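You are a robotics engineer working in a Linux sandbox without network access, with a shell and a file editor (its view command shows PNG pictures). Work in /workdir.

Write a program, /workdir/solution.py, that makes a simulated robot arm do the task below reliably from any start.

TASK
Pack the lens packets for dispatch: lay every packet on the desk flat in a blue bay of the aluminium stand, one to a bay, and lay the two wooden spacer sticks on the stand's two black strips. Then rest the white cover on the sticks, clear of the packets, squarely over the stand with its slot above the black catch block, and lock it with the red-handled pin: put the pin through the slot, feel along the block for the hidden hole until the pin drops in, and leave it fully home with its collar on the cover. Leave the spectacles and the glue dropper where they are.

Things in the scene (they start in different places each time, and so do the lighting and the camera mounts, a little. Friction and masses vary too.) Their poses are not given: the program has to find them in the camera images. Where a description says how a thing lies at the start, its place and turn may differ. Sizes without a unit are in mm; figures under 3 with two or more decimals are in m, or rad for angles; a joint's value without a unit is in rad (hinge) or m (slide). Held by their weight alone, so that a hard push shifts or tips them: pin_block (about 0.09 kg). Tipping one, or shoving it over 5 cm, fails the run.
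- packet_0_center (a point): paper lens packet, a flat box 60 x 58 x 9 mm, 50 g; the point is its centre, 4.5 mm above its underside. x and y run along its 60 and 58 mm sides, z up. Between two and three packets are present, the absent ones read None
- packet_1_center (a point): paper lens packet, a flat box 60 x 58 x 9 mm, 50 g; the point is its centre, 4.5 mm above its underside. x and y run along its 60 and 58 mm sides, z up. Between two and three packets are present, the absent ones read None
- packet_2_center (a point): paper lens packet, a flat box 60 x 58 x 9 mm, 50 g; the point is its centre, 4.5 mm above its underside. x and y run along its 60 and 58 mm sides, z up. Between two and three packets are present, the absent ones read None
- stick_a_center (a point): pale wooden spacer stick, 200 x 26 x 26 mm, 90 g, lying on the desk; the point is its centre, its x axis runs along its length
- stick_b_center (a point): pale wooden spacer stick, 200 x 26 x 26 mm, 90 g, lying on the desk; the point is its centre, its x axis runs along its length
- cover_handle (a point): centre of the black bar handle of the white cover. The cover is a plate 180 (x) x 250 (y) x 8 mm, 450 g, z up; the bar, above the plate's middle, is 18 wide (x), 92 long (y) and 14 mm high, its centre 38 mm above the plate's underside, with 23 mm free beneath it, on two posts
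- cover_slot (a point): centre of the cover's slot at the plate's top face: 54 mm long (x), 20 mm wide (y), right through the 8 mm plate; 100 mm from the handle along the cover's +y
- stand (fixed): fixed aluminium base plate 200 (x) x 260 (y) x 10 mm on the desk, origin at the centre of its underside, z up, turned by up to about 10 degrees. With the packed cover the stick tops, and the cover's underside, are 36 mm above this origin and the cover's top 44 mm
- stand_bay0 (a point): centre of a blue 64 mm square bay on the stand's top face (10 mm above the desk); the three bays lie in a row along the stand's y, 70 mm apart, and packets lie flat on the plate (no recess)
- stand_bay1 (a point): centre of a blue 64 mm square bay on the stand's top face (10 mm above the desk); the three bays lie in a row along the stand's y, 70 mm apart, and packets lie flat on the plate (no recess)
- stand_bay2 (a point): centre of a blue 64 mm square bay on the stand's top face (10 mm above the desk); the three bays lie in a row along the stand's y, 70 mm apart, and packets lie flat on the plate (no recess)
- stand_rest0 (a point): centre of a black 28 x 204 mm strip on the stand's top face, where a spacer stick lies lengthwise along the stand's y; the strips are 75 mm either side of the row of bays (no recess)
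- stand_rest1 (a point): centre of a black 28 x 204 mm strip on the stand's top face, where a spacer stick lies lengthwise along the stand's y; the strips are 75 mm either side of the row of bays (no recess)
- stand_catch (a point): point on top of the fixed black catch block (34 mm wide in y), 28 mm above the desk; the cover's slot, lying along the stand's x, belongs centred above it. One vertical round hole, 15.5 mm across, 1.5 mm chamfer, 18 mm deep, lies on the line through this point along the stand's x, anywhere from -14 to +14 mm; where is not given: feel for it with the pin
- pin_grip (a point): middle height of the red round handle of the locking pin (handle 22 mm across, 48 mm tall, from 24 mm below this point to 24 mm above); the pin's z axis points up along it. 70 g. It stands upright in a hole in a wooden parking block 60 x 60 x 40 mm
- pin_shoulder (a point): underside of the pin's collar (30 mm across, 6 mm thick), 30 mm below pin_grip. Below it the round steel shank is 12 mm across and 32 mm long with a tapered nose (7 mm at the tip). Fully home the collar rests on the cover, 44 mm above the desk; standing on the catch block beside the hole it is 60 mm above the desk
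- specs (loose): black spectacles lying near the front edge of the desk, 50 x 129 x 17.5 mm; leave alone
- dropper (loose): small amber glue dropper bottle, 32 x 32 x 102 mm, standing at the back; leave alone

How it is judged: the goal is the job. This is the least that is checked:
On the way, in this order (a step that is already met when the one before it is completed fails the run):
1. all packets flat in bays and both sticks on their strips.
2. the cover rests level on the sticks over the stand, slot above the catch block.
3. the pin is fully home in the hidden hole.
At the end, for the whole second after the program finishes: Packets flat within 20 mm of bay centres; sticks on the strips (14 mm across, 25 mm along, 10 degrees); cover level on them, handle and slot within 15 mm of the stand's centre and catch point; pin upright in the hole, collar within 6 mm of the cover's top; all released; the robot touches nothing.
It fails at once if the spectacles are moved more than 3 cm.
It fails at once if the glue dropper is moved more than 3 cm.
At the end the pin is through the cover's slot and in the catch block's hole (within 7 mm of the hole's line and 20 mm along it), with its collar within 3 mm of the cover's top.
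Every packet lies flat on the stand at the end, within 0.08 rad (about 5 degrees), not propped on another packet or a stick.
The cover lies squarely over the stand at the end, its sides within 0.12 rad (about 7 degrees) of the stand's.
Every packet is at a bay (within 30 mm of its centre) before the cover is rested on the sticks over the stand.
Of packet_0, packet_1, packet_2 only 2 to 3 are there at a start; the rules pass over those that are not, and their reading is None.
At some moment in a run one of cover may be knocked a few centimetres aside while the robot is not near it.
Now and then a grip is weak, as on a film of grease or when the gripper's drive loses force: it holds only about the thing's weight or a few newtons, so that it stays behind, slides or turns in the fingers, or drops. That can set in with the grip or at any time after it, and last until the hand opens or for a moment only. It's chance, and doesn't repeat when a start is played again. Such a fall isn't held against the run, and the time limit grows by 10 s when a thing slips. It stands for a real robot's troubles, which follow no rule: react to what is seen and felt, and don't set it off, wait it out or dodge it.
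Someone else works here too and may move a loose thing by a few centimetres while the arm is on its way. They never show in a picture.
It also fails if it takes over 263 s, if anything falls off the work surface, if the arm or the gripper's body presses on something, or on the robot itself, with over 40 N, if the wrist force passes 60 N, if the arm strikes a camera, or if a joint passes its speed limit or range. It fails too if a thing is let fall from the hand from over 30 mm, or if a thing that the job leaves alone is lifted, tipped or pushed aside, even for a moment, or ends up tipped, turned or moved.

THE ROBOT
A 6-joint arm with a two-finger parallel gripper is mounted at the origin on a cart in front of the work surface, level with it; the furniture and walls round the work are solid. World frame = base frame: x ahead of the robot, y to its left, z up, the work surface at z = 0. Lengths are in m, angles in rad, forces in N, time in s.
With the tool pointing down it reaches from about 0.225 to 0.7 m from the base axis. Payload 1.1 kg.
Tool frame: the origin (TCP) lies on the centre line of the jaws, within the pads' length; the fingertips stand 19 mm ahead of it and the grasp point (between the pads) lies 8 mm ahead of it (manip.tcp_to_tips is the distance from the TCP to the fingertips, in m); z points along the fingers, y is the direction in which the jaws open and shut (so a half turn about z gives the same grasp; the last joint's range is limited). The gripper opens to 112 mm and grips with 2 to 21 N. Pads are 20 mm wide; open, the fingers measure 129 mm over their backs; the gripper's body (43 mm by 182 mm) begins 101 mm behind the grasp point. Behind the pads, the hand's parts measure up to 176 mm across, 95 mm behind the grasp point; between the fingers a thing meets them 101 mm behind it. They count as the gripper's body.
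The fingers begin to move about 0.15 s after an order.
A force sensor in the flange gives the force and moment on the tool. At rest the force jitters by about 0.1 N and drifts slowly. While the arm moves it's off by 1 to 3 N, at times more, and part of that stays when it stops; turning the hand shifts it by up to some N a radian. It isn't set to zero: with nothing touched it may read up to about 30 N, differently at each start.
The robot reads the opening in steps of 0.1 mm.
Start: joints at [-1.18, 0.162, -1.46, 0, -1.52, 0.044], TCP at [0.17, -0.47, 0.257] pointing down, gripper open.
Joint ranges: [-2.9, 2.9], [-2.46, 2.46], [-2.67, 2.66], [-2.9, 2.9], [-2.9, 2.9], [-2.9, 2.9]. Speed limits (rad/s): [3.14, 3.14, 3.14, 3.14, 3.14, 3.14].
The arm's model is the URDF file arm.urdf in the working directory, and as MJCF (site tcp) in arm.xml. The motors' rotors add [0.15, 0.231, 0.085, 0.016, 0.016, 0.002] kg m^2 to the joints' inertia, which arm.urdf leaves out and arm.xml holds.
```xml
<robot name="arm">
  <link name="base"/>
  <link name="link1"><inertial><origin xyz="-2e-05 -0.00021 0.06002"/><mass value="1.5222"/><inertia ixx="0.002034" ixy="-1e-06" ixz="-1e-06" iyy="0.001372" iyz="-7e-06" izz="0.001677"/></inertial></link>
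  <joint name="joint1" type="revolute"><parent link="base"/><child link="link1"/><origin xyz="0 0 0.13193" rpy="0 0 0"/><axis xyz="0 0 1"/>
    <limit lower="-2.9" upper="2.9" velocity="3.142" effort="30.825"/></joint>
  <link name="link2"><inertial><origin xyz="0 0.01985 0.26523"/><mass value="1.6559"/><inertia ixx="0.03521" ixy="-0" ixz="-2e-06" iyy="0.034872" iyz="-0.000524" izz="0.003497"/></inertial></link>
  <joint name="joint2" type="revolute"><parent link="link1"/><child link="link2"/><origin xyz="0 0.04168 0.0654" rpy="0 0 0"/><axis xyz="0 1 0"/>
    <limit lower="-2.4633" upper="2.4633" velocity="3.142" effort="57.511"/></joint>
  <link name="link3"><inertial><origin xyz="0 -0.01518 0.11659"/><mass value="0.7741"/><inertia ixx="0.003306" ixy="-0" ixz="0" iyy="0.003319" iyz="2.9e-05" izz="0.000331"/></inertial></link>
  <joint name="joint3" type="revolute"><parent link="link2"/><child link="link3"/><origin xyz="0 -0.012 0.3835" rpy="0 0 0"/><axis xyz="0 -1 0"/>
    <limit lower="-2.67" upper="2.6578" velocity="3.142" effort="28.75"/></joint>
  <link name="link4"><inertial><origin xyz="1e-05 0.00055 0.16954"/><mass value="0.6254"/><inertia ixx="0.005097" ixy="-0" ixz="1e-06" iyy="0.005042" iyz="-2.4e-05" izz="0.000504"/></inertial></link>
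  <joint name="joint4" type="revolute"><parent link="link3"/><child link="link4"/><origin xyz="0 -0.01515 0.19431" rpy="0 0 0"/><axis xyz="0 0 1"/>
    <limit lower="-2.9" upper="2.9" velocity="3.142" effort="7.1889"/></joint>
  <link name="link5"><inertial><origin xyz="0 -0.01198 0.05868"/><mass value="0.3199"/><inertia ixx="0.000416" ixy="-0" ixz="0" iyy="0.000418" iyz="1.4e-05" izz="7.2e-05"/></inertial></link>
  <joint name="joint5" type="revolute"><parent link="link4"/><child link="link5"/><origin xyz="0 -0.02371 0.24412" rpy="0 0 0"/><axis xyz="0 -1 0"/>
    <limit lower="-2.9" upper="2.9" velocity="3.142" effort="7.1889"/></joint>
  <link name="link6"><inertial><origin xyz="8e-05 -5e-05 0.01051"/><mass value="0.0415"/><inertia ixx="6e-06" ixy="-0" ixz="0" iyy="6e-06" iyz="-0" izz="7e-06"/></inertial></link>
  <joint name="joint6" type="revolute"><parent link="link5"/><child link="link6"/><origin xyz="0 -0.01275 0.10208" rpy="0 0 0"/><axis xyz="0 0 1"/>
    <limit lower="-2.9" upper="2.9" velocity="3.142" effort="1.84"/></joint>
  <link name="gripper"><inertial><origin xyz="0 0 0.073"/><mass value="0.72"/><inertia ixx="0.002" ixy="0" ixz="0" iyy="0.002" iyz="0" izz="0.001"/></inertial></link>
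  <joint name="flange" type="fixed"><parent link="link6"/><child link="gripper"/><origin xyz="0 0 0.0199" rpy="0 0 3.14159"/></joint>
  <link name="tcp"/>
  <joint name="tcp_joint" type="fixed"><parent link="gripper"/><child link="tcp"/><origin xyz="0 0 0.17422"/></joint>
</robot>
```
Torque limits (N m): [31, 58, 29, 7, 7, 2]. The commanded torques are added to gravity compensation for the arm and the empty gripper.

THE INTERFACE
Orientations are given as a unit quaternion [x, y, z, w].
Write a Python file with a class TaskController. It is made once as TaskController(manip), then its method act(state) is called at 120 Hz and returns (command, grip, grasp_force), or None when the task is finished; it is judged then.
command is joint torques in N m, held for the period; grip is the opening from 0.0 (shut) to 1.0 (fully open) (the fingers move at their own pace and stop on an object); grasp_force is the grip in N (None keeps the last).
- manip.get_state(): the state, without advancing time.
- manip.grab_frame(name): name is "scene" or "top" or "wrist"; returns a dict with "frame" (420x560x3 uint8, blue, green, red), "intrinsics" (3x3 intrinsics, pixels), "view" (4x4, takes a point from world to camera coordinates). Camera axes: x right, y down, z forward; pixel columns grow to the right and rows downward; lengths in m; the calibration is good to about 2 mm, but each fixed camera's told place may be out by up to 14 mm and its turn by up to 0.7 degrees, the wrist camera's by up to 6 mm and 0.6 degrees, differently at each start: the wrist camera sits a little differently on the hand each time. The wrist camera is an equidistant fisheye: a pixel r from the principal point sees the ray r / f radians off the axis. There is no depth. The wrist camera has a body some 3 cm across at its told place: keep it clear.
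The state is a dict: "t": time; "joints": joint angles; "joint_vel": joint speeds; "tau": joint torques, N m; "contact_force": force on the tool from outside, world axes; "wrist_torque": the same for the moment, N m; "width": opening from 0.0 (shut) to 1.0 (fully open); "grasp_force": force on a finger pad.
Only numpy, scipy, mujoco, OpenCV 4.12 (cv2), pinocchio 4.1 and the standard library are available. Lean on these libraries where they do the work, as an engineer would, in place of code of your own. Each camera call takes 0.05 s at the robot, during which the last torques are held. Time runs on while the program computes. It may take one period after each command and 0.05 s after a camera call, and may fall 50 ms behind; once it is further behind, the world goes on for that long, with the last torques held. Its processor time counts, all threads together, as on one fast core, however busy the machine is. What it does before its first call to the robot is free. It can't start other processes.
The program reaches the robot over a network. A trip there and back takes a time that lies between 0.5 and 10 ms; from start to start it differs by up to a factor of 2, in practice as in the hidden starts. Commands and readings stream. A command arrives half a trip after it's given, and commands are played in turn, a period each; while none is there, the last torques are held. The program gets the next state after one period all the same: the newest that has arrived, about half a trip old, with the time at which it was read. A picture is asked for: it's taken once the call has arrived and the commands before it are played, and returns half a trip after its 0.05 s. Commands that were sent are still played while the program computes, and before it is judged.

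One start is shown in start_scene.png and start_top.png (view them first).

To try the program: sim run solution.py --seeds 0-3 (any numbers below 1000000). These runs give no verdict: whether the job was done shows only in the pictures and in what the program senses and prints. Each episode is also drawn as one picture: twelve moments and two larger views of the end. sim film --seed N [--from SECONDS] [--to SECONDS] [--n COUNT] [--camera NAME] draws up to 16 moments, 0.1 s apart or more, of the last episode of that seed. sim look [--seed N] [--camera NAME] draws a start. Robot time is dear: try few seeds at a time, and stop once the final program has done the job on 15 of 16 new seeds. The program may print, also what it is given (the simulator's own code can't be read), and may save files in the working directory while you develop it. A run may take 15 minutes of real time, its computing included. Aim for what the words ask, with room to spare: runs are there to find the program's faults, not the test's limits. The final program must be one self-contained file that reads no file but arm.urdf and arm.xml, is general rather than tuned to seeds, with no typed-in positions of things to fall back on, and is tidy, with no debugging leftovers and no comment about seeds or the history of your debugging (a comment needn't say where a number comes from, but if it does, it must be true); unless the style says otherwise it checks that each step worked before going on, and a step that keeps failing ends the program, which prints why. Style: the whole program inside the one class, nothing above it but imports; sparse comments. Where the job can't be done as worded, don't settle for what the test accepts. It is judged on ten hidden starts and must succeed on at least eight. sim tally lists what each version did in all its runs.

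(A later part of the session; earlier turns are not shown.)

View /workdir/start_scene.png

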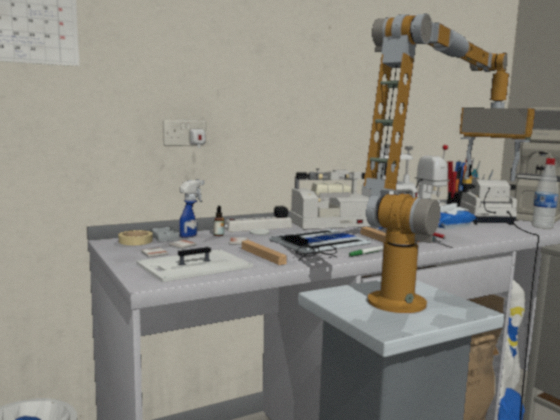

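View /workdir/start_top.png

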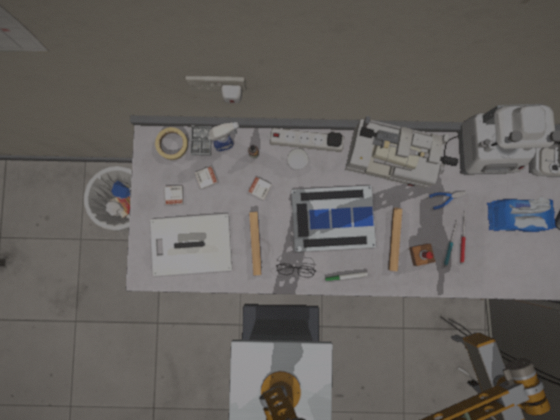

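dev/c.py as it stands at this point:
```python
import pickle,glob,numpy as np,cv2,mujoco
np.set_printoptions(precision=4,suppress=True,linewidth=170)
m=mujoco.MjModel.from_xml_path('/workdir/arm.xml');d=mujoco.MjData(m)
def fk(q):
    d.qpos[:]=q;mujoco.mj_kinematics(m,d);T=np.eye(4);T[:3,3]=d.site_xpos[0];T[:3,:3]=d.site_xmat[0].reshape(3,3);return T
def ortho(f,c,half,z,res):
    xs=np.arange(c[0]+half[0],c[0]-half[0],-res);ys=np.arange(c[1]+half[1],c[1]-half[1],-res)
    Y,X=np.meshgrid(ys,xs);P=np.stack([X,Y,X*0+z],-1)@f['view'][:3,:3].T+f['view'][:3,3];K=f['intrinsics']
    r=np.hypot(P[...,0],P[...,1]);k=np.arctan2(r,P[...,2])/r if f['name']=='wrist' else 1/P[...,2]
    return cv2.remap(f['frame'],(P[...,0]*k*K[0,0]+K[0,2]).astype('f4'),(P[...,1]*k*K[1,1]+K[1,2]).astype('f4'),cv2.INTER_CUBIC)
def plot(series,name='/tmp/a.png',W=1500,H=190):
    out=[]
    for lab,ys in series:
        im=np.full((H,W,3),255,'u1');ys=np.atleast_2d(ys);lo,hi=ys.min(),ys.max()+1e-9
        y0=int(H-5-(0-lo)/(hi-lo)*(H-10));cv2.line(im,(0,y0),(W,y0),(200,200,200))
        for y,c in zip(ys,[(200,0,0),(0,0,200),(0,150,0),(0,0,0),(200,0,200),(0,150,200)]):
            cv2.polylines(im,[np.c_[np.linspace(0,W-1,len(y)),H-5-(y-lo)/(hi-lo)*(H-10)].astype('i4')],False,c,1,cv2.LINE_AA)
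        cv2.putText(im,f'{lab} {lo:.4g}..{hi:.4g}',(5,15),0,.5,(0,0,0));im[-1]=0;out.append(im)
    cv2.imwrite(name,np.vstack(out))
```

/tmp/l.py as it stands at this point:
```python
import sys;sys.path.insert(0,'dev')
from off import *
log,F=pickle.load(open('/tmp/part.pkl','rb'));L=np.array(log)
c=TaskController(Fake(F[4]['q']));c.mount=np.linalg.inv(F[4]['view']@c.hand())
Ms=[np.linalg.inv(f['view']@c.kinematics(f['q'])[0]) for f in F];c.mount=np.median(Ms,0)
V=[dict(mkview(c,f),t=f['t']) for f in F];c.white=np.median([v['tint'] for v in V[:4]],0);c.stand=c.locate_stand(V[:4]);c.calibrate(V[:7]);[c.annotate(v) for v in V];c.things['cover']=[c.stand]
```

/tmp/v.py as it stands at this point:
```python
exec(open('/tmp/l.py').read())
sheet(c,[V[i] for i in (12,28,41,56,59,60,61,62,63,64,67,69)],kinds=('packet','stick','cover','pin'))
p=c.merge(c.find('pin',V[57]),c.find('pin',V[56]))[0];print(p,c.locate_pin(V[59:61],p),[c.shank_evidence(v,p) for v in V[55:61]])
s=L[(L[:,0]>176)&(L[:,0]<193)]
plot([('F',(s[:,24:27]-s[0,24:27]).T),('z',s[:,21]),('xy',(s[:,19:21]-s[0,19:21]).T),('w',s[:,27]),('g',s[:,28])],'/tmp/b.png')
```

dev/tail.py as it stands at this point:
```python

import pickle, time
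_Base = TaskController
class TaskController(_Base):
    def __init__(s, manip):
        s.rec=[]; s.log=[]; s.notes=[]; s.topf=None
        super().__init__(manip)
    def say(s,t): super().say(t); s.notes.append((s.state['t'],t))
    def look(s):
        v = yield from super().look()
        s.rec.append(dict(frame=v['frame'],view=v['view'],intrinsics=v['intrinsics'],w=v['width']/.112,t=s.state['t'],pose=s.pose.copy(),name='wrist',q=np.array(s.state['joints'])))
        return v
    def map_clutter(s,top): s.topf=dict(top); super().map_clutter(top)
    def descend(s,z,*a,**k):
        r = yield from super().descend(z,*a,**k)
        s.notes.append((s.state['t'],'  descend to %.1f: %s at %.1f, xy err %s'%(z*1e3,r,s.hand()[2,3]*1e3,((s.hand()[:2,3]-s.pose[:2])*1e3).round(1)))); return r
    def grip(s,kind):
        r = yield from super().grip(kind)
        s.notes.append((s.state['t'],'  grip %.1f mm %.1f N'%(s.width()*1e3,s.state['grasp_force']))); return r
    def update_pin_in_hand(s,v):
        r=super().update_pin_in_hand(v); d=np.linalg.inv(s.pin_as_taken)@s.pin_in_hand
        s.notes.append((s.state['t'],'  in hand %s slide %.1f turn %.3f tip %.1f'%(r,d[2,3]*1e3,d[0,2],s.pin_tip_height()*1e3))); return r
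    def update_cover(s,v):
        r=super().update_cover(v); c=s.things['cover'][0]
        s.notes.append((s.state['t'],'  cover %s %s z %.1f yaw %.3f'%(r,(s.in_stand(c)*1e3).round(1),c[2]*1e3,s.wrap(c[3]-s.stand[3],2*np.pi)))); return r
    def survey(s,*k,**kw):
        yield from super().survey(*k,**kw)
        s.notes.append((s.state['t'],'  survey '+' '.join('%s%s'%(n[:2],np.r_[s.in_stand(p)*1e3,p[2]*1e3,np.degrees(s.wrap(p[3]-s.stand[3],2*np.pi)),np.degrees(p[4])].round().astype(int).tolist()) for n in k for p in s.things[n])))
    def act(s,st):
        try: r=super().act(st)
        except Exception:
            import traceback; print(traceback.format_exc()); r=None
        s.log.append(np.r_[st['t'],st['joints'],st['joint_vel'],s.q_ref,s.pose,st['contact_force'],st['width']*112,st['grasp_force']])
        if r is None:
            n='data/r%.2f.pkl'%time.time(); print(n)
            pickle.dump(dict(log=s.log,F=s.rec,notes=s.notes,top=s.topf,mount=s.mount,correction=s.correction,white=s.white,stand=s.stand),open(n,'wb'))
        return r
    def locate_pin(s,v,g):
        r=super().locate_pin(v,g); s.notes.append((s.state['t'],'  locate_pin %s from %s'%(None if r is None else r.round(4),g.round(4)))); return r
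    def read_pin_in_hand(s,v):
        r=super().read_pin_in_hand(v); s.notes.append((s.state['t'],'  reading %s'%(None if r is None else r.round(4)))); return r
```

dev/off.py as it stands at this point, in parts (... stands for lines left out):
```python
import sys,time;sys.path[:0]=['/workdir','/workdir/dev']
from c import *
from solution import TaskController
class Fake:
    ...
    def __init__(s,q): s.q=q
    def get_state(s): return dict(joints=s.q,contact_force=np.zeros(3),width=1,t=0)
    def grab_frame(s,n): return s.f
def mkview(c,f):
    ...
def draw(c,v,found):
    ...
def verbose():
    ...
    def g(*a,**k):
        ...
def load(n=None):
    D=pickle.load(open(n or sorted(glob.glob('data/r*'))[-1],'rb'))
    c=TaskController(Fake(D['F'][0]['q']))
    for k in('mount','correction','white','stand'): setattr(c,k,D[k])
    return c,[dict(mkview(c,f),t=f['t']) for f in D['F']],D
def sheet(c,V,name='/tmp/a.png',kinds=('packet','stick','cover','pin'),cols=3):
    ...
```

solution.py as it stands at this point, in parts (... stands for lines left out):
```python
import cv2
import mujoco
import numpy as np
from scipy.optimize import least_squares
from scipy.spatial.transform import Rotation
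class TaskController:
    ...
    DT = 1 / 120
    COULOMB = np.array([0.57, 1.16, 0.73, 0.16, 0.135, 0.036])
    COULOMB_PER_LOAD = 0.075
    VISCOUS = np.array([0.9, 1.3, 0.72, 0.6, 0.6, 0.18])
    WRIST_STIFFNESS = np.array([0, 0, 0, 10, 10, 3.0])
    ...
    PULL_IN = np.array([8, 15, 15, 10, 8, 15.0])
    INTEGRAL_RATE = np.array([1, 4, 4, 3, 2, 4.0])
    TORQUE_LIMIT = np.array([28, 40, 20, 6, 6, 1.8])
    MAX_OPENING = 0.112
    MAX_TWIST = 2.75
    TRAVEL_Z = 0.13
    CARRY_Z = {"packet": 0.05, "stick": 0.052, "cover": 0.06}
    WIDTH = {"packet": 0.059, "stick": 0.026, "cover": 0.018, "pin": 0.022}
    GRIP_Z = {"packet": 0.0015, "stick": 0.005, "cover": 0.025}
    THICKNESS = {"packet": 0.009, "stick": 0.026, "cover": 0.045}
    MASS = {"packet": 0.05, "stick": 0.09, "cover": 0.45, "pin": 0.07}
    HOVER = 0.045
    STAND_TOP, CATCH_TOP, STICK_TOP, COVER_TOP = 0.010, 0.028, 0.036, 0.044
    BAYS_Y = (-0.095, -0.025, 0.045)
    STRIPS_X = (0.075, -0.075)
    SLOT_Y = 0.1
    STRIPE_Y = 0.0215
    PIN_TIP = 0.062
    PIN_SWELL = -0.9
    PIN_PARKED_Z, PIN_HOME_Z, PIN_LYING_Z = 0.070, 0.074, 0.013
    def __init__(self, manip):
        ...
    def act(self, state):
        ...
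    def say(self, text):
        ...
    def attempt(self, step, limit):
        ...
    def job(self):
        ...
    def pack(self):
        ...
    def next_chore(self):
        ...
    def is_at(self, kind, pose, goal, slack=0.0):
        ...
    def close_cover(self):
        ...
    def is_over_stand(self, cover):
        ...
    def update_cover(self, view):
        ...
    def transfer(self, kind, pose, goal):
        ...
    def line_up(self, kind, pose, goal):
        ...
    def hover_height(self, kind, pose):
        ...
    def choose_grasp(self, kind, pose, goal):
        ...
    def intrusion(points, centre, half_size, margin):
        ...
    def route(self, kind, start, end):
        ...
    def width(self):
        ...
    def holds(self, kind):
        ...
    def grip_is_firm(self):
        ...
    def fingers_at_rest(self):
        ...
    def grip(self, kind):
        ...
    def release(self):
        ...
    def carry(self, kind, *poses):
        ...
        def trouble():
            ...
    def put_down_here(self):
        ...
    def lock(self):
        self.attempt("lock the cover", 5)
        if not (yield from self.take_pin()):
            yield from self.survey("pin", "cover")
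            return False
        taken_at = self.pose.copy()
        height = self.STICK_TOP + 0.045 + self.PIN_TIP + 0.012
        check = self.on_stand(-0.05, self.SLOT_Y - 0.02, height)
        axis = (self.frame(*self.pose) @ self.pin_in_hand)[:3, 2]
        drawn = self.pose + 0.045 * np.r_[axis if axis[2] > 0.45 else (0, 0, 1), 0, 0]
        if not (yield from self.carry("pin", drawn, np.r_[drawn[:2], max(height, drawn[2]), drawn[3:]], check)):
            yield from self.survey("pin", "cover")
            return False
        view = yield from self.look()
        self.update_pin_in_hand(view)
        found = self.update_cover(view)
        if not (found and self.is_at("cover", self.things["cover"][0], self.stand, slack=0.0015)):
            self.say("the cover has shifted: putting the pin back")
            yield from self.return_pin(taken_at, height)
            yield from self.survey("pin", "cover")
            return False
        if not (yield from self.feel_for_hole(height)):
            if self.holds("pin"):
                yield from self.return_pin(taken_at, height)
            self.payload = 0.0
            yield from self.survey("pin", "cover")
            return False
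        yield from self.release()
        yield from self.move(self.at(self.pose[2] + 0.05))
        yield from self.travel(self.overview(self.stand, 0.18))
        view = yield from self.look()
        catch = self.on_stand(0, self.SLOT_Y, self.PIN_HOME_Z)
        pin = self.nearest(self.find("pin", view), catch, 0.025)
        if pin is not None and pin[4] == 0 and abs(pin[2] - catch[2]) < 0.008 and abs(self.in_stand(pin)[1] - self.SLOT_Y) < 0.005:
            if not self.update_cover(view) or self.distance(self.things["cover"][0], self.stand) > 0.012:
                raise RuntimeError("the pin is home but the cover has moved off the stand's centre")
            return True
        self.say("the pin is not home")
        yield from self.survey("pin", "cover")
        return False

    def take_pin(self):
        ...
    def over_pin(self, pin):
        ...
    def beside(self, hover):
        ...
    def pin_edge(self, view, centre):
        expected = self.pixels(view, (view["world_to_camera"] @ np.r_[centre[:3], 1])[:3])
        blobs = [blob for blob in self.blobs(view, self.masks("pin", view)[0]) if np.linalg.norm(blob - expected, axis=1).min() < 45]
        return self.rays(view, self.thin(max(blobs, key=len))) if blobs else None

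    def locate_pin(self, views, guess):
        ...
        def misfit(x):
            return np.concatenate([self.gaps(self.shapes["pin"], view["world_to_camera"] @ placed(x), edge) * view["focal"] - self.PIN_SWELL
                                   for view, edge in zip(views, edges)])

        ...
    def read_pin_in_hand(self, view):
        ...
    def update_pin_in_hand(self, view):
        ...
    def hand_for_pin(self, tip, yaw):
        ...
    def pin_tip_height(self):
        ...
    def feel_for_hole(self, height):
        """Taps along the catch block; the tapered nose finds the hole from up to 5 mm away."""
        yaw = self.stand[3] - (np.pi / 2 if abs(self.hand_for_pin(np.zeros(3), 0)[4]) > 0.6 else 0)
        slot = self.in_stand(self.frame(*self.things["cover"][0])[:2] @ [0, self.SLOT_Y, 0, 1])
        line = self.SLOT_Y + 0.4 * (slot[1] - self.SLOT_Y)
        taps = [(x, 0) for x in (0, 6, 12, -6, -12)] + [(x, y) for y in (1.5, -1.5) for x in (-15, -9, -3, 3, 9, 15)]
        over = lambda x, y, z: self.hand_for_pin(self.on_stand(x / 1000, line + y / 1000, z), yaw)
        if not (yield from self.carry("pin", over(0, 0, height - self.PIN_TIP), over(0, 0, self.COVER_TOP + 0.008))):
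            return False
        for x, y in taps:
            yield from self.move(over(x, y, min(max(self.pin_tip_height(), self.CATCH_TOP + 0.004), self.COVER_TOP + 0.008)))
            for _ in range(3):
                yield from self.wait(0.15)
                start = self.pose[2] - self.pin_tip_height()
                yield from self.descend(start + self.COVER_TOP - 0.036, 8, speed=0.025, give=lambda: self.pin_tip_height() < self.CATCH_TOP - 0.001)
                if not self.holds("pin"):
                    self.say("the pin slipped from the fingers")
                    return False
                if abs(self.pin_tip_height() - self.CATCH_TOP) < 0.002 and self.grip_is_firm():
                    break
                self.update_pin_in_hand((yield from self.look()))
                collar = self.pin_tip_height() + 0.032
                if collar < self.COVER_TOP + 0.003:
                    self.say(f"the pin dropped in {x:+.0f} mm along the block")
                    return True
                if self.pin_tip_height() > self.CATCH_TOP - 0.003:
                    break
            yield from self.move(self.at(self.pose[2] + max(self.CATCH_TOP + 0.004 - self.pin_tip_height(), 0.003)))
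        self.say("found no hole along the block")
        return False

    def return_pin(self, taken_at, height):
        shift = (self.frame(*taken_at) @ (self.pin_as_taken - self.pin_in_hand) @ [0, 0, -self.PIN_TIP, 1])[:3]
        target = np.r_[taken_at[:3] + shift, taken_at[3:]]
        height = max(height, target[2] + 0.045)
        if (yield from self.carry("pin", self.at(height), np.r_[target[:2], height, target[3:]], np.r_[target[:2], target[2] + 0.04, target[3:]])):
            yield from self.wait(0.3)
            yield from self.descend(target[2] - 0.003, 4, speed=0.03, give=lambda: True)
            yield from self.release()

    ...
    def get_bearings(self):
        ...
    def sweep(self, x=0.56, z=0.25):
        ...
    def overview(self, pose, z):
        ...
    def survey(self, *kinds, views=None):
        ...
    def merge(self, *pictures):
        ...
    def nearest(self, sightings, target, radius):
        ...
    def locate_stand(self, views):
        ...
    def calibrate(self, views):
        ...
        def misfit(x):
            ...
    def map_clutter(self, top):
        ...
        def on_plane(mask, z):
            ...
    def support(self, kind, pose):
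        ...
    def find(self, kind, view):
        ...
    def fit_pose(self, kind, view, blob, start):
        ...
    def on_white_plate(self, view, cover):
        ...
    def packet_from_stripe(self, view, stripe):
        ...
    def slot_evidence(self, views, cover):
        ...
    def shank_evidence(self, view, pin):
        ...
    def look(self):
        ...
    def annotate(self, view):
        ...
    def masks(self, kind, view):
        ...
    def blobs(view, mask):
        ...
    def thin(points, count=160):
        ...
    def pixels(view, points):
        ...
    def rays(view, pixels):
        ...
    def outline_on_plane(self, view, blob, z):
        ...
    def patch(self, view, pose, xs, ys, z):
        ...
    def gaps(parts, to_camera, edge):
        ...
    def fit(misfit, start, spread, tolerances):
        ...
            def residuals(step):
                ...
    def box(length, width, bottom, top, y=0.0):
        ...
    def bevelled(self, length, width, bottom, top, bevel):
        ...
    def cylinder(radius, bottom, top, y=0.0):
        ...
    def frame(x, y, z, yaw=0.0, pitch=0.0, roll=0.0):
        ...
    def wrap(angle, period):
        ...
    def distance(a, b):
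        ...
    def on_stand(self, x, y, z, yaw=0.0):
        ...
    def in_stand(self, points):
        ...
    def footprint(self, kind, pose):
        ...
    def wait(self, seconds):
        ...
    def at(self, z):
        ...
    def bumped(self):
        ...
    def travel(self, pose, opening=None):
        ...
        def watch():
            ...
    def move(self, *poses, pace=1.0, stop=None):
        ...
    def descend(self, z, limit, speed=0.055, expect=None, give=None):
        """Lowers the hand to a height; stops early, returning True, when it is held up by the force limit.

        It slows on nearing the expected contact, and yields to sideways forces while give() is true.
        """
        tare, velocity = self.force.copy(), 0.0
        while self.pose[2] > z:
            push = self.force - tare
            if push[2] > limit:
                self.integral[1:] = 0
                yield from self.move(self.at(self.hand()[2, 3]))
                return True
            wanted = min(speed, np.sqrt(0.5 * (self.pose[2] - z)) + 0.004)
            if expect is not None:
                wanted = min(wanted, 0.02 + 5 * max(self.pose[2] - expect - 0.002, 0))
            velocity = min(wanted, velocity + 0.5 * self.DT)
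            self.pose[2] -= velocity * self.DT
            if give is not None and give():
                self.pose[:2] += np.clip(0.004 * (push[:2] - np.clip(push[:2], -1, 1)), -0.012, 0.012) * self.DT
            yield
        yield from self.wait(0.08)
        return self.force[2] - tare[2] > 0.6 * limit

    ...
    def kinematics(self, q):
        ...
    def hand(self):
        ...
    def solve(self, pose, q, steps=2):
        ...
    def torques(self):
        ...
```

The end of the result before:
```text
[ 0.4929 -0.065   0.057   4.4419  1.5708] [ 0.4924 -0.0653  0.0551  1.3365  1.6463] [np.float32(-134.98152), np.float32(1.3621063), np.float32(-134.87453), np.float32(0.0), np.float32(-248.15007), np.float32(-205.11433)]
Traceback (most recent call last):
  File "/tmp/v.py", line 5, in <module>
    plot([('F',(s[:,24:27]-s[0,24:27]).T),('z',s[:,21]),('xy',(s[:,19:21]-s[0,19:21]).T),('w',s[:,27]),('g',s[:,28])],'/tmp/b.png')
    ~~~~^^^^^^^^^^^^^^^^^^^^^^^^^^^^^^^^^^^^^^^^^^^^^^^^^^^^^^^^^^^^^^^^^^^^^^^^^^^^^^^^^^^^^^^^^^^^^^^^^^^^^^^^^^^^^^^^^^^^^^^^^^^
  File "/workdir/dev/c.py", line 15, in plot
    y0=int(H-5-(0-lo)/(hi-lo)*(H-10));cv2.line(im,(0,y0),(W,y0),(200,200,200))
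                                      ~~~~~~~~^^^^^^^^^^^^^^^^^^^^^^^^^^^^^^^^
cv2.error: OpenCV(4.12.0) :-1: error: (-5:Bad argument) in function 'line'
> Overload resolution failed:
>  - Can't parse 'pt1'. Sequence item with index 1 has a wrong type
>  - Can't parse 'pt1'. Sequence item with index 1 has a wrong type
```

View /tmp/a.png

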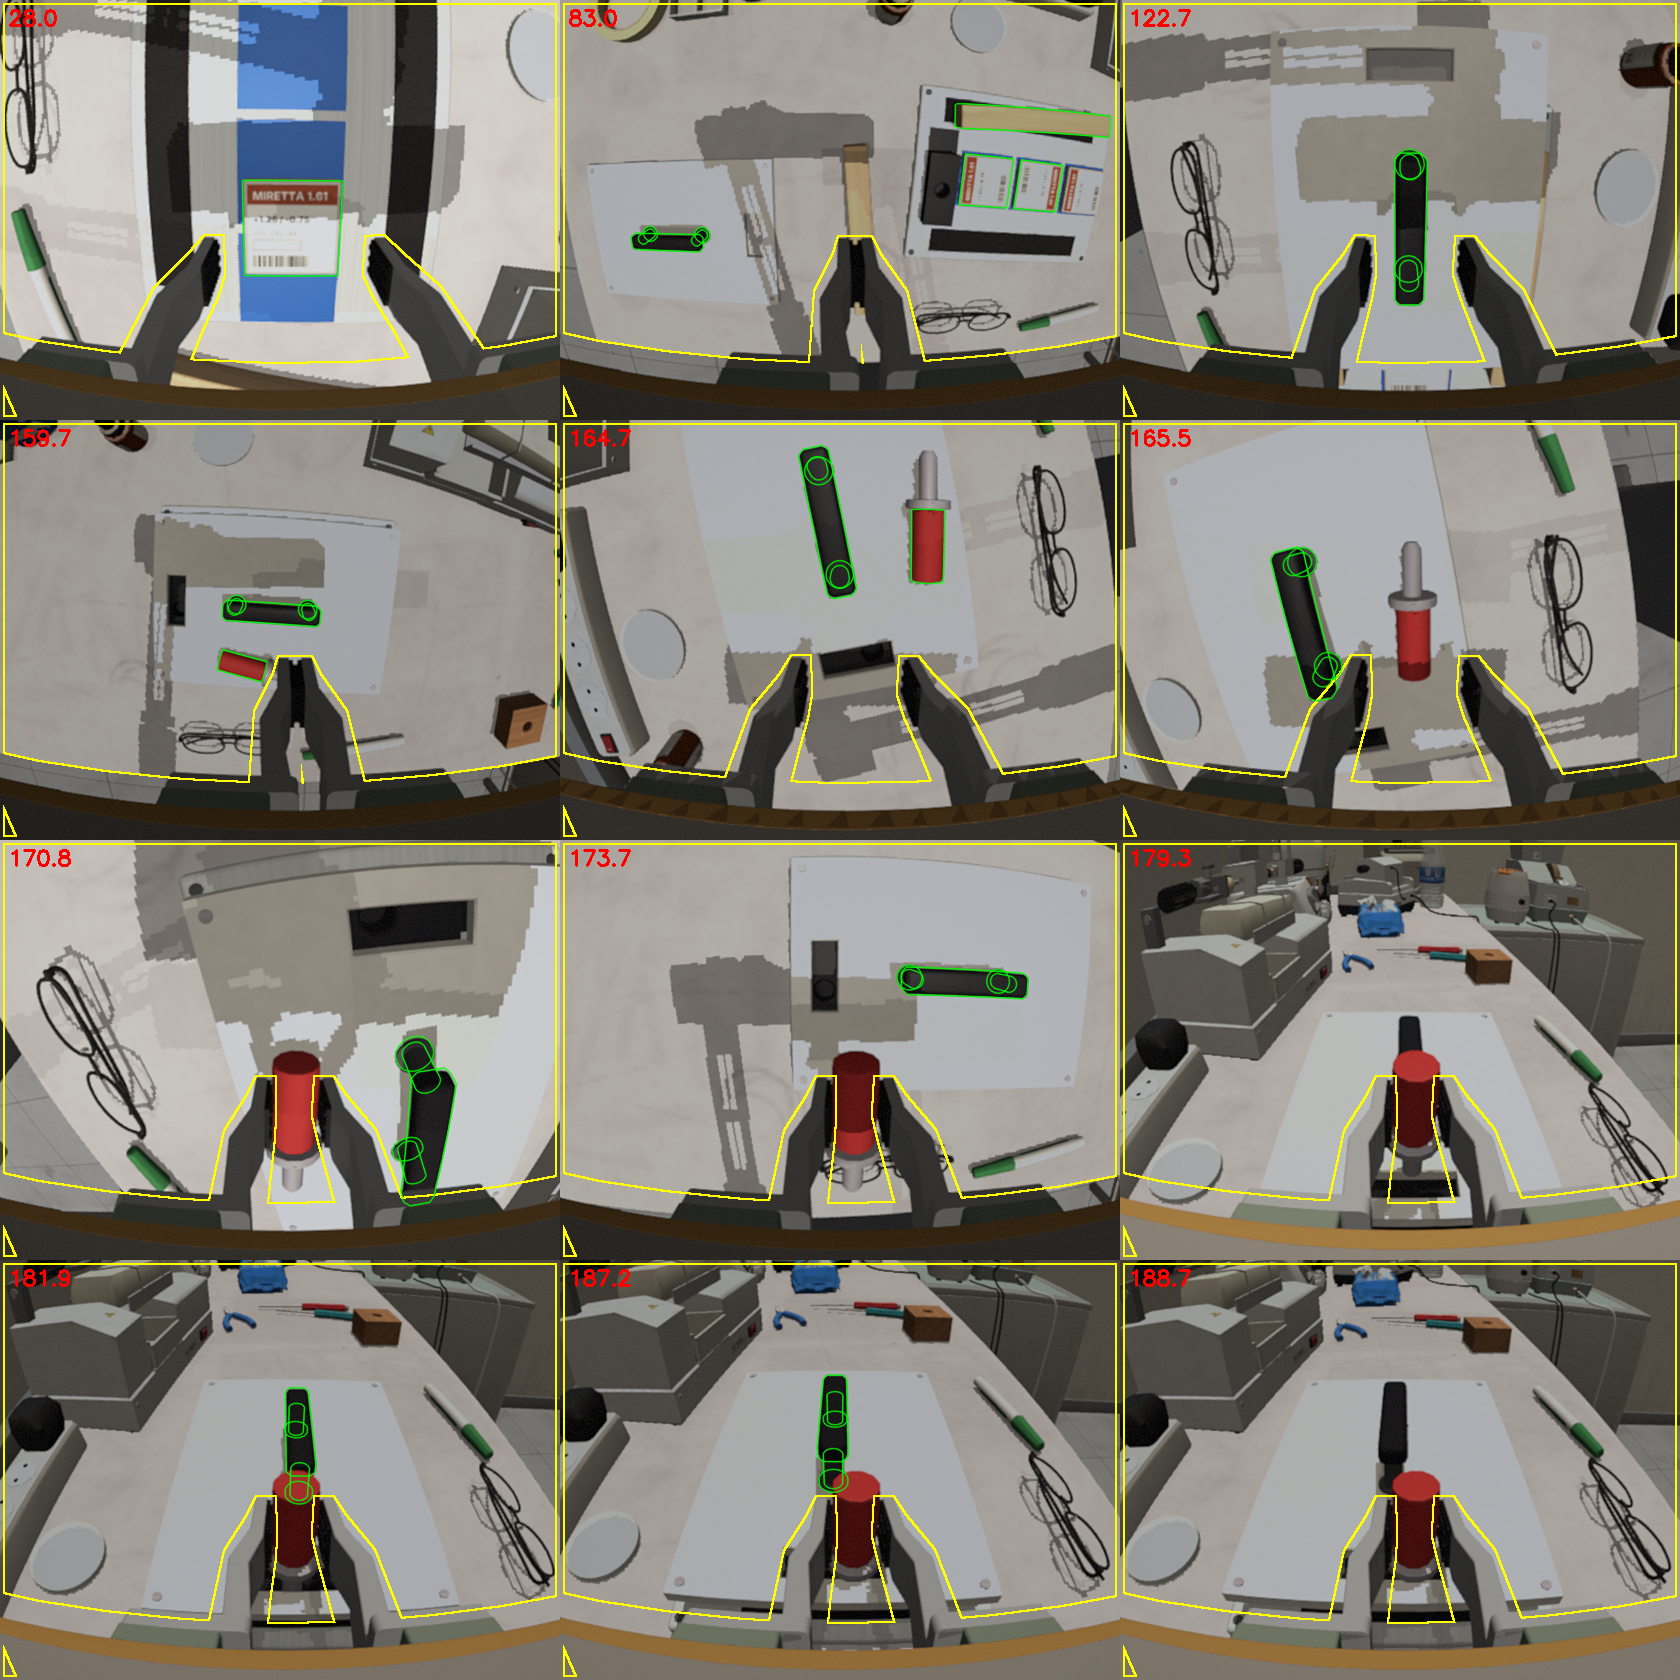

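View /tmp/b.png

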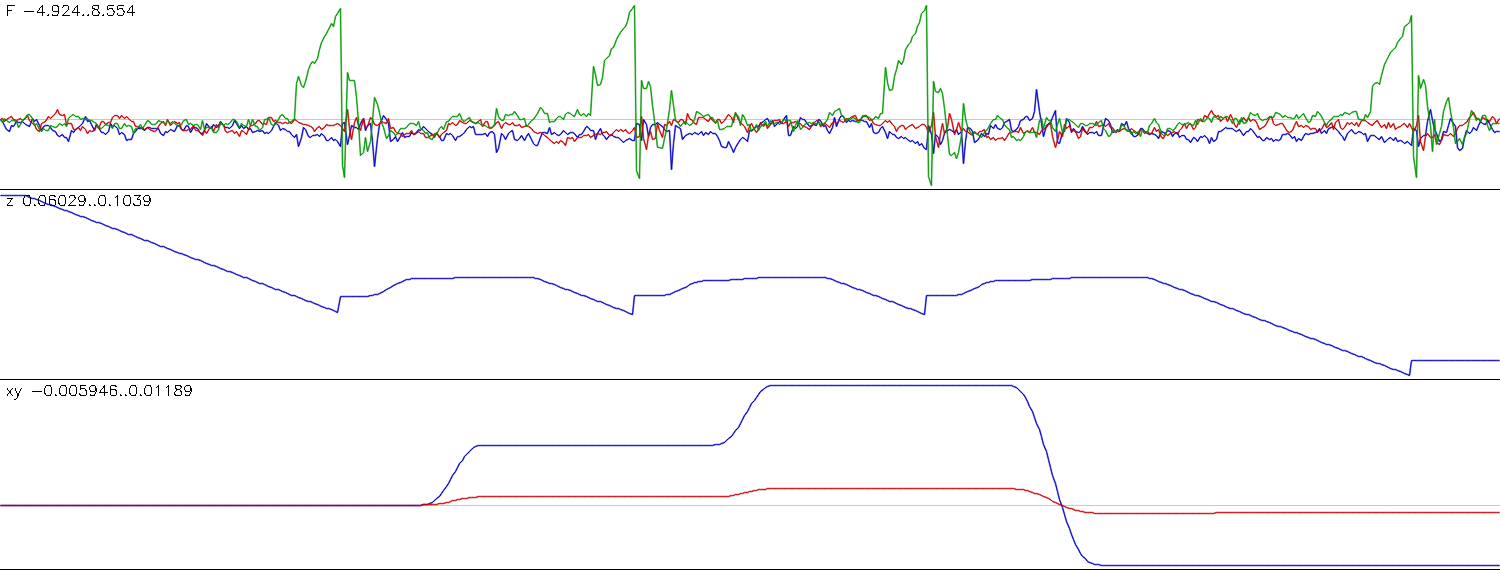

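```bash
cd /workdir; cat > /tmp/v.py <<'EOF'
exec(open('/tmp/l.py').read())
p=np.array([ 0.4924,-0.0653,0.0551,1.3365,1.6463])
c.pin_as_taken=np.linalg.inv(c.frame(*F[61]['pose']))@c.frame(*p);c.pin_in_hand=c.pin_as_taken
o=[]
for i in range(61,72):
    v=V[i];c.state['joints']=F[i]['q'];print(v['t'],c.read_pin_in_hand(v),c.hand()[:3,3],(c.hand()@np.diag([1.0, -1, -1, 1]) @ c.pin_in_hand @ [0, 0, -.062, 1])[:3])
    if i in(61,62,63,64,67):
        im=v['frame'].copy();e=c.pin_edge(v,(v['hand']@np.diag([1,-1,-1,1])@c.pin_as_taken)[:3,3]);im=cv2.resize(im,None,fx=4,fy=4,interpolation=cv2.INTER_CUBIC)
        for u in c.pixels(v,np.c_[e,np.ones(len(e))]): cv2.circle(im,tuple((u*4+2).astype(int)),2,(0,255,255),-1)
        T=v['world_to_camera']@v['hand']@np.diag([1,-1,-1,1])@c.pin_as_taken
        for u in c.pixels(v,c.shapes['pin'][0]@T[:3,:3].T+T[:3,3]): cv2.circle(im,tuple((u*4+2).astype(int)),2,(0,255,0),-1)
        o.append(im[760:1500,1020:1340])
print(c.on_stand(0,.1,0))
cv2.imwrite('/tmp/a.png',np.hstack(o))
EOF
python /tmp/v.py
```

View /tmp/a.png

```text
170.8417 [-0.0017  0.0259] [ 0.4921 -0.0676  0.0488] [ 0.4782 -0.1254  0.0601]
173.7417 [-0.0019  0.0095] [ 0.5069 -0.0117  0.1551] [ 0.4473 -0.008   0.1454]
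179.35 [ 0.0003 -0.1763] [ 0.5577 -0.0025  0.1045] [0.5583 0.005  0.0444]
181.9417 [ 0.0005 -0.1684] [ 0.5633 -0.0028  0.0883] [0.5645 0.0156 0.0306]
183.5583 [ 0.0002 -0.177 ] [ 0.5693 -0.003   0.0883] [0.5705 0.0149 0.0305]
185.2833 [ 0.0002 -0.1744] [ 0.5514 -0.0018  0.0881] [0.5526 0.0166 0.0305]
187.1917 [-0.0002 -0.1885] [ 0.5457 -0.0021  0.0729] [0.5469 0.015  0.0149]
187.9417 [-0.0002 -0.1819] [ 0.5458 -0.0026  0.0728] [0.5469 0.0133 0.0144]
188.6833 [-0.0002 -0.1729] [ 0.5456 -0.0021  0.0728] [0.5468 0.0127 0.0141]
190.7833 [-0.0002 -0.1908] [ 0.5438 -0.0012  0.0729] [0.5448 0.0163 0.0149]
191.5417 [-0.0002 -0.1877] [ 0.544  -0.0021  0.0728] [0.5452 0.014  0.0145]
[ 0.5581  0.005   0.     -0.0642  0.    ]
```

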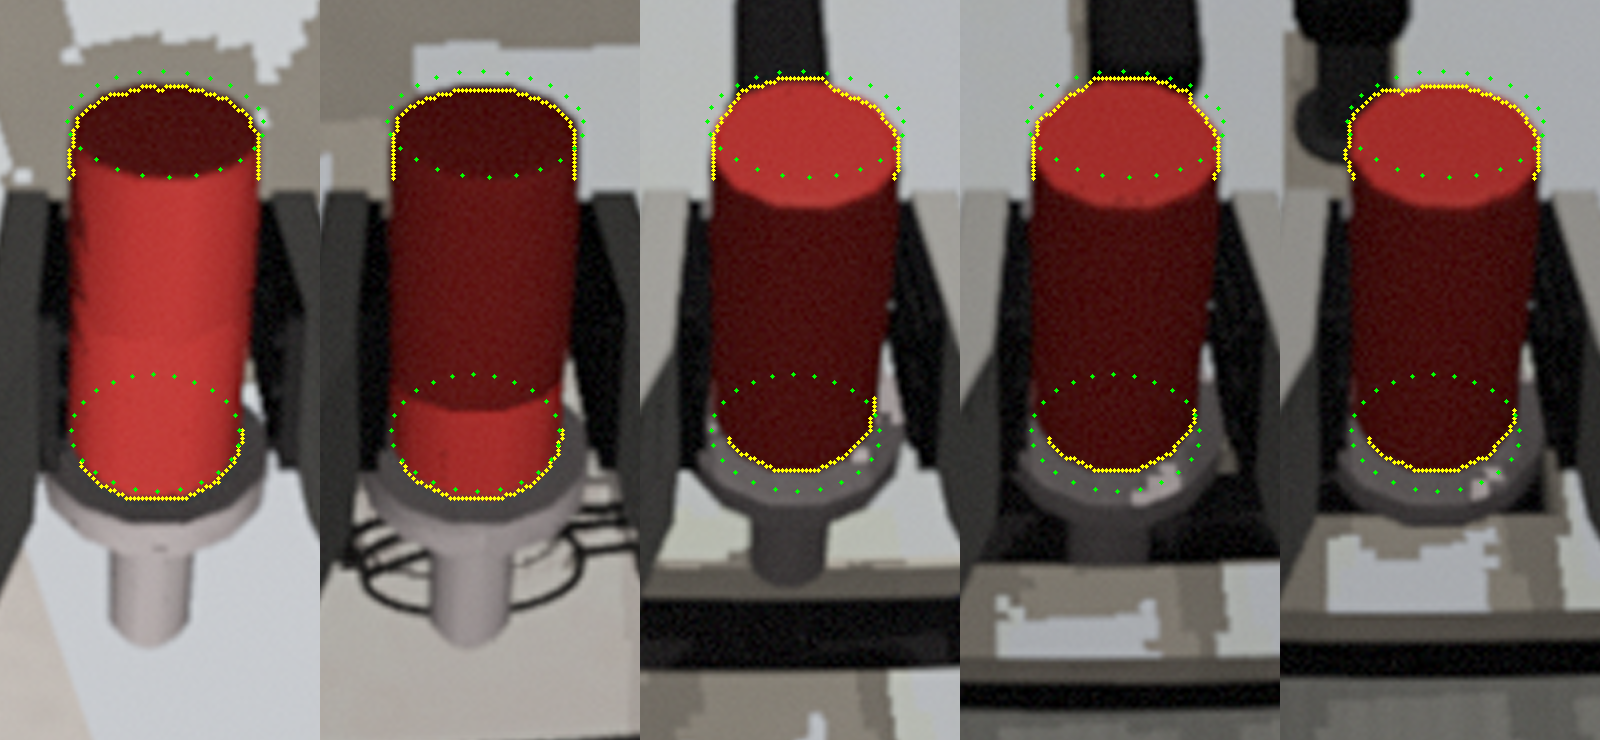

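```bash
cd /workdir; sed -i 's/y0=int(H-5-(0-lo)\/(hi-lo)\*(H-10))/y0=int(np.clip(H-5-(0-lo)\/(hi-lo)*(H-10),-9,999))/' dev/c.py; cat > /tmp/v.py <<'EOF'
import sys;sys.path.insert(0,'dev')
from c import *
log,F=pickle.load(open('/tmp/part.pkl','rb'));L=np.array(log)
s=L[(L[:,0]>173.8)&(L[:,0]<182)]
T=np.array([fk(r[1:7])@[0,0,.019,1] for r in s])
plot([('F',(s[:,24:27]-s[0,24:27]).T),('z',[s[:,21],T[:,2]]),('xy err',(s[:,19:21]-T[:,:2]).T),('w',s[:,27]),('g',s[:,28]),('q',s[:,1:7].T),('v',s[:,7:13].T),('e',(s[:-1,13:19]-s[1:,1:7]).T)],'/tmp/b.png')
EOF
python /tmp/v.py
```

View /tmp/b.png

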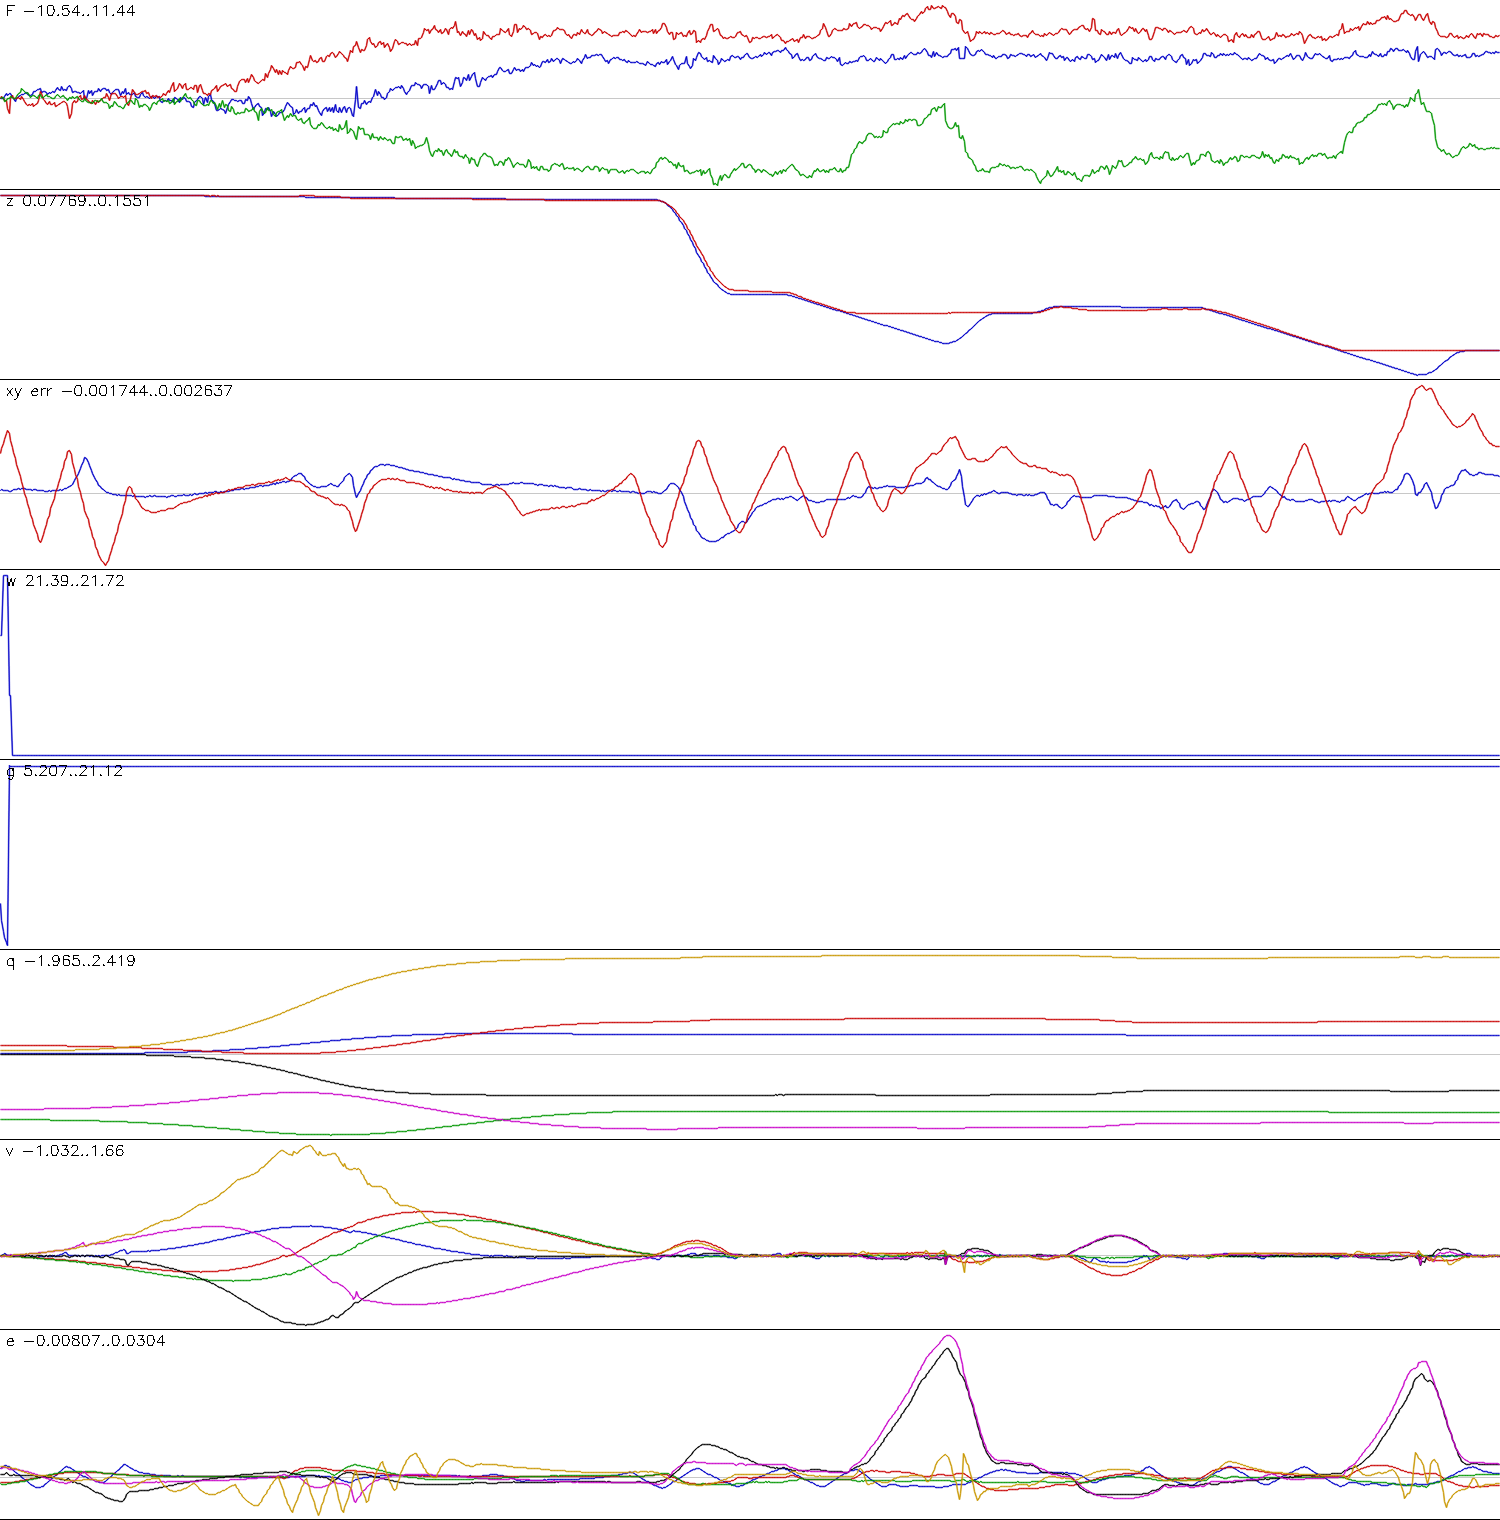

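```bash
cd /workdir; cat > /tmp/e1.py <<'EOF'
exec(open('/tmp/e.py').read())
between('''        if not (yield from self.carry("pin", over(0, 0, height''','''    def return_pin''','''        if not (yield from self.carry("pin", over(0, 0, height - self.PIN_TIP))):
            return False
        self.update_pin_in_hand((yield from self.look()))
        if not (yield from self.carry("pin", over(0, 0, self.COVER_TOP + 0.008))):
            return False
        for x, y in taps:
            yield from self.move(over(x, y, max(self.pin_tip_height(), self.CATCH_TOP + 0.004)))
            depth = yield from self.tap()
            if depth is None:
                self.say("the pin slipped")
                return False
            if depth > 0.011:
                self.say(f"the pin dropped in {x:+.0f} mm along the block")
                return True
            yield from self.move(self.at(self.pose[2] + 0.004 + max(depth, 0)))
        self.say("found no hole along the block")
        return False

    def tap(self):
        """Presses the pin down; returns how far its tip got below the block's top, or None if it was lost."""
        for _ in range(3):
            yield from self.wait(0.15)
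            yield from self.descend(self.pose[2] - self.pin_tip_height() + 0.002, 7, speed=0.025,
                                    give=lambda: self.pin_tip_height() < self.CATCH_TOP - 0.001)
            felt = self.CATCH_TOP - self.pin_tip_height()
            if not self.holds("pin") or not self.update_pin_in_hand((yield from self.look())):
                return None
            depth = self.CATCH_TOP - self.pin_tip_height()
            if depth < 0.011 and abs(depth - felt) > 0.003 or depth < 0.011 and not self.grip_is_firm():
                self.say("the pin is sliding in the fingers: gripping it afresh where it stands")
                self.opening = self.width() + 0.005
                yield from self.wait(0.12)
                self.opening = 0.0
                yield from self.wait(0.45)
            elif not 0.004 < depth < 0.011:
                break
        return depth

''')
rep("if depth < 0.011 and abs(depth - felt) > 0.003 or depth < 0.011 and not self.grip_is_firm():","if depth < 0.011 and (abs(depth - felt) > 0.003 or not self.grip_is_firm()):")
rep('''            if push[2] > limit:
''','''            if push[2] > limit or self.hand()[2, 3] > self.pose[2] + 0.007:
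''')
rep('''        yield from self.wait(0.08)
        return self.force[2] - tare[2] > 0.6 * limit''','''        yield from self.wait(0.08)
        return self.force[2] - tare[2] > 0.6 * limit or self.hand()[2, 3] > z + 0.003''')
rep('''        if not (yield from self.feel_for_hole(height)):
            if self.holds("pin"):''','''        if not (yield from self.feel_for_hole(height)):
            if self.holds("pin") and self.payload:''')
save()
s=open('dev/tail.py').read()
s=s.replace("frame=v['frame'],","frame=cv2.imencode('.png',v['frame'],[cv2.IMWRITE_PNG_COMPRESSION,1])[1],").replace("s.log.append(np.r_[","s.log.append(np.float32(np.r_[").replace("st['grasp_force']])\n","st['grasp_force']]))\n").replace("log=s.log,","log=np.array(s.log),")
open('dev/tail.py','w').write(s)
s=open('dev/off.py').read()
s=s.replace("    c=TaskController(Fake(D['F']","    for f in D['F']:\n        if f['frame'].ndim<3: f['frame']=cv2.imdecode(f['frame'],1)\n    c=TaskController(Fake(D['F']")
open('dev/off.py','w').write(s)
EOF
python /tmp/e1.py; cat > /tmp/v.py <<'EOF'
exec(open('/tmp/l.py').read())
fp=c.fit_pose
def g(k,v,b,s):
    r=fp(k,v,b,s);print('   ',s[4].round(2),r);return r
c.fit_pose=g
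for v in V[55:61]: print(v['t'],c.find('pin',v),[c.outline_on_plane(v,b,.05) for b in c.blobs(v,c.masks('pin',v)[0])])
EOF
python /tmp/v.py
```

```text
    0.0 (np.float64(0.2267606355793296), array([ 0.4927, -0.067 ,  0.074 ,  0.5591,  0.    ]))
    1.57 (np.float64(0.6315382205655684), array([ 0.4957, -0.0551,  0.057 ,  1.2755,  1.5708]))
    0.8 (np.float64(0.46176979561860665), array([ 0.5022, -0.0665,  0.074 ,  0.7185,  0.8   ]))
    -0.8 (np.float64(0.289481387022059), array([ 0.5042, -0.0804,  0.0847,  1.7452, -0.8   ]))
158.5083 [(np.float64(0.45201035285947744), array([ 0.4957, -0.0551,  0.057 ,  1.2755,  1.5708]))] [(array([ 0.4704, -0.546 ]), 0.07505161285400391, 0.01357590389251709, np.float64(3.0700682693515895)), (array([ 0.4913, -0.0556]), 0.04723711395263672, 0.023375574111938476, np.float64(1.2792235969569883))]
    0.0 (np.float64(0.02914483001526065), array([ 0.5078, -0.0705,  0.074 ,  1.8032,  0.    ]))
    1.57 (np.float64(0.9531234943495527), array([ 0.4929, -0.065 ,  0.057 ,  1.3003,  1.5708]))
    0.8 (np.float64(0.6714405291935167), array([ 0.4991, -0.0674,  0.074 ,  0.9221,  0.8   ]))
    -0.8 (np.float64(0.6846612769579282), array([ 0.4995, -0.066 ,  0.074 ,  1.6772, -0.8   ]))
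159.7333 [(np.float64(0.8668285215867271), array([ 0.4929, -0.065 ,  0.057 ,  4.4419,  1.5708]))] [(array([ 0.4901, -0.0641]), 0.04958277130126953, 0.02247784996032715, np.float64(1.3033174816550441))]
    0.0 (np.float64(0.15545110075878138), array([ 0.5057, -0.0505,  0.0894,  1.2132,  0.    ]))
    1.57 (np.float64(0.9450697071168674), array([ 0.4924, -0.0666,  0.057 ,  1.3112,  1.5708]))
    0.8 (np.float64(0.30209740940847574), array([ 0.5047, -0.0462,  0.0854,  1.1041,  0.8   ]))
    -0.8 (np.float64(0.8061281310687683), array([ 0.4988, -0.0581,  0.074 ,  1.5439, -0.8   ]))
160.95 [(np.float64(0.8073989613277792), array([ 0.4924, -0.0666,  0.057 ,  1.3112,  1.5708]))] [(array([ 0.489 , -0.0706]), 0.05983104705810547, 0.023258846282958986, np.float64(1.3301995628563585))]
162.1667 [] []
    0.0 (np.float64(0.013616188768750953), array([ 0.5095, -0.0745,  0.1067,  2.0774,  0.    ]))
    1.57 (np.float64(0.954577476654757), array([ 0.4928, -0.0651,  0.057 ,  1.3239,  1.5708]))
    0.8 (np.float64(0.5734147755198593), array([ 0.4962, -0.0674,  0.074 ,  1.1006,  0.8   ]))
    -0.8 (np.float64(0.48492097058848105), array([ 0.4967, -0.0653,  0.074 ,  1.5356, -0.8   ]))
164.6667 [(np.float64(0.919819221158753), array([ 0.4928, -0.0651,  0.057 ,  1.3239,  1.5708]))] [(array([0.7933, 0.0263]), 0.017860433578491212, 0.011533528327941895, np.float64(1.4758675502648586)), (array([ 0.4914, -0.0637]), 0.050210189819335935, 0.02214466857910156, np.float64(1.3111291989225191))]
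    0.0 (np.float64(0.23228983610816495), array([ 0.489 , -0.0796,  0.1053,  2.2557,  0.    ]))
    1.57 (np.float64(0.47052455299433793), array([ 0.493 , -0.0633,  0.057 ,  1.3295,  1.5708]))
    0.8 (np.float64(0.355504539381421), array([ 0.4918, -0.0697,  0.074 ,  1.3043,  0.8   ]))
    -0.8 (np.float64(0.20726384361816652), array([ 0.4923, -0.0701,  0.0858,  1.3701, -0.8   ]))
165.5083 [] [(array([ 0.4939, -0.0602]), 0.04829918670654297, 0.021123430252075196, np.float64(1.327548785465348))]
```

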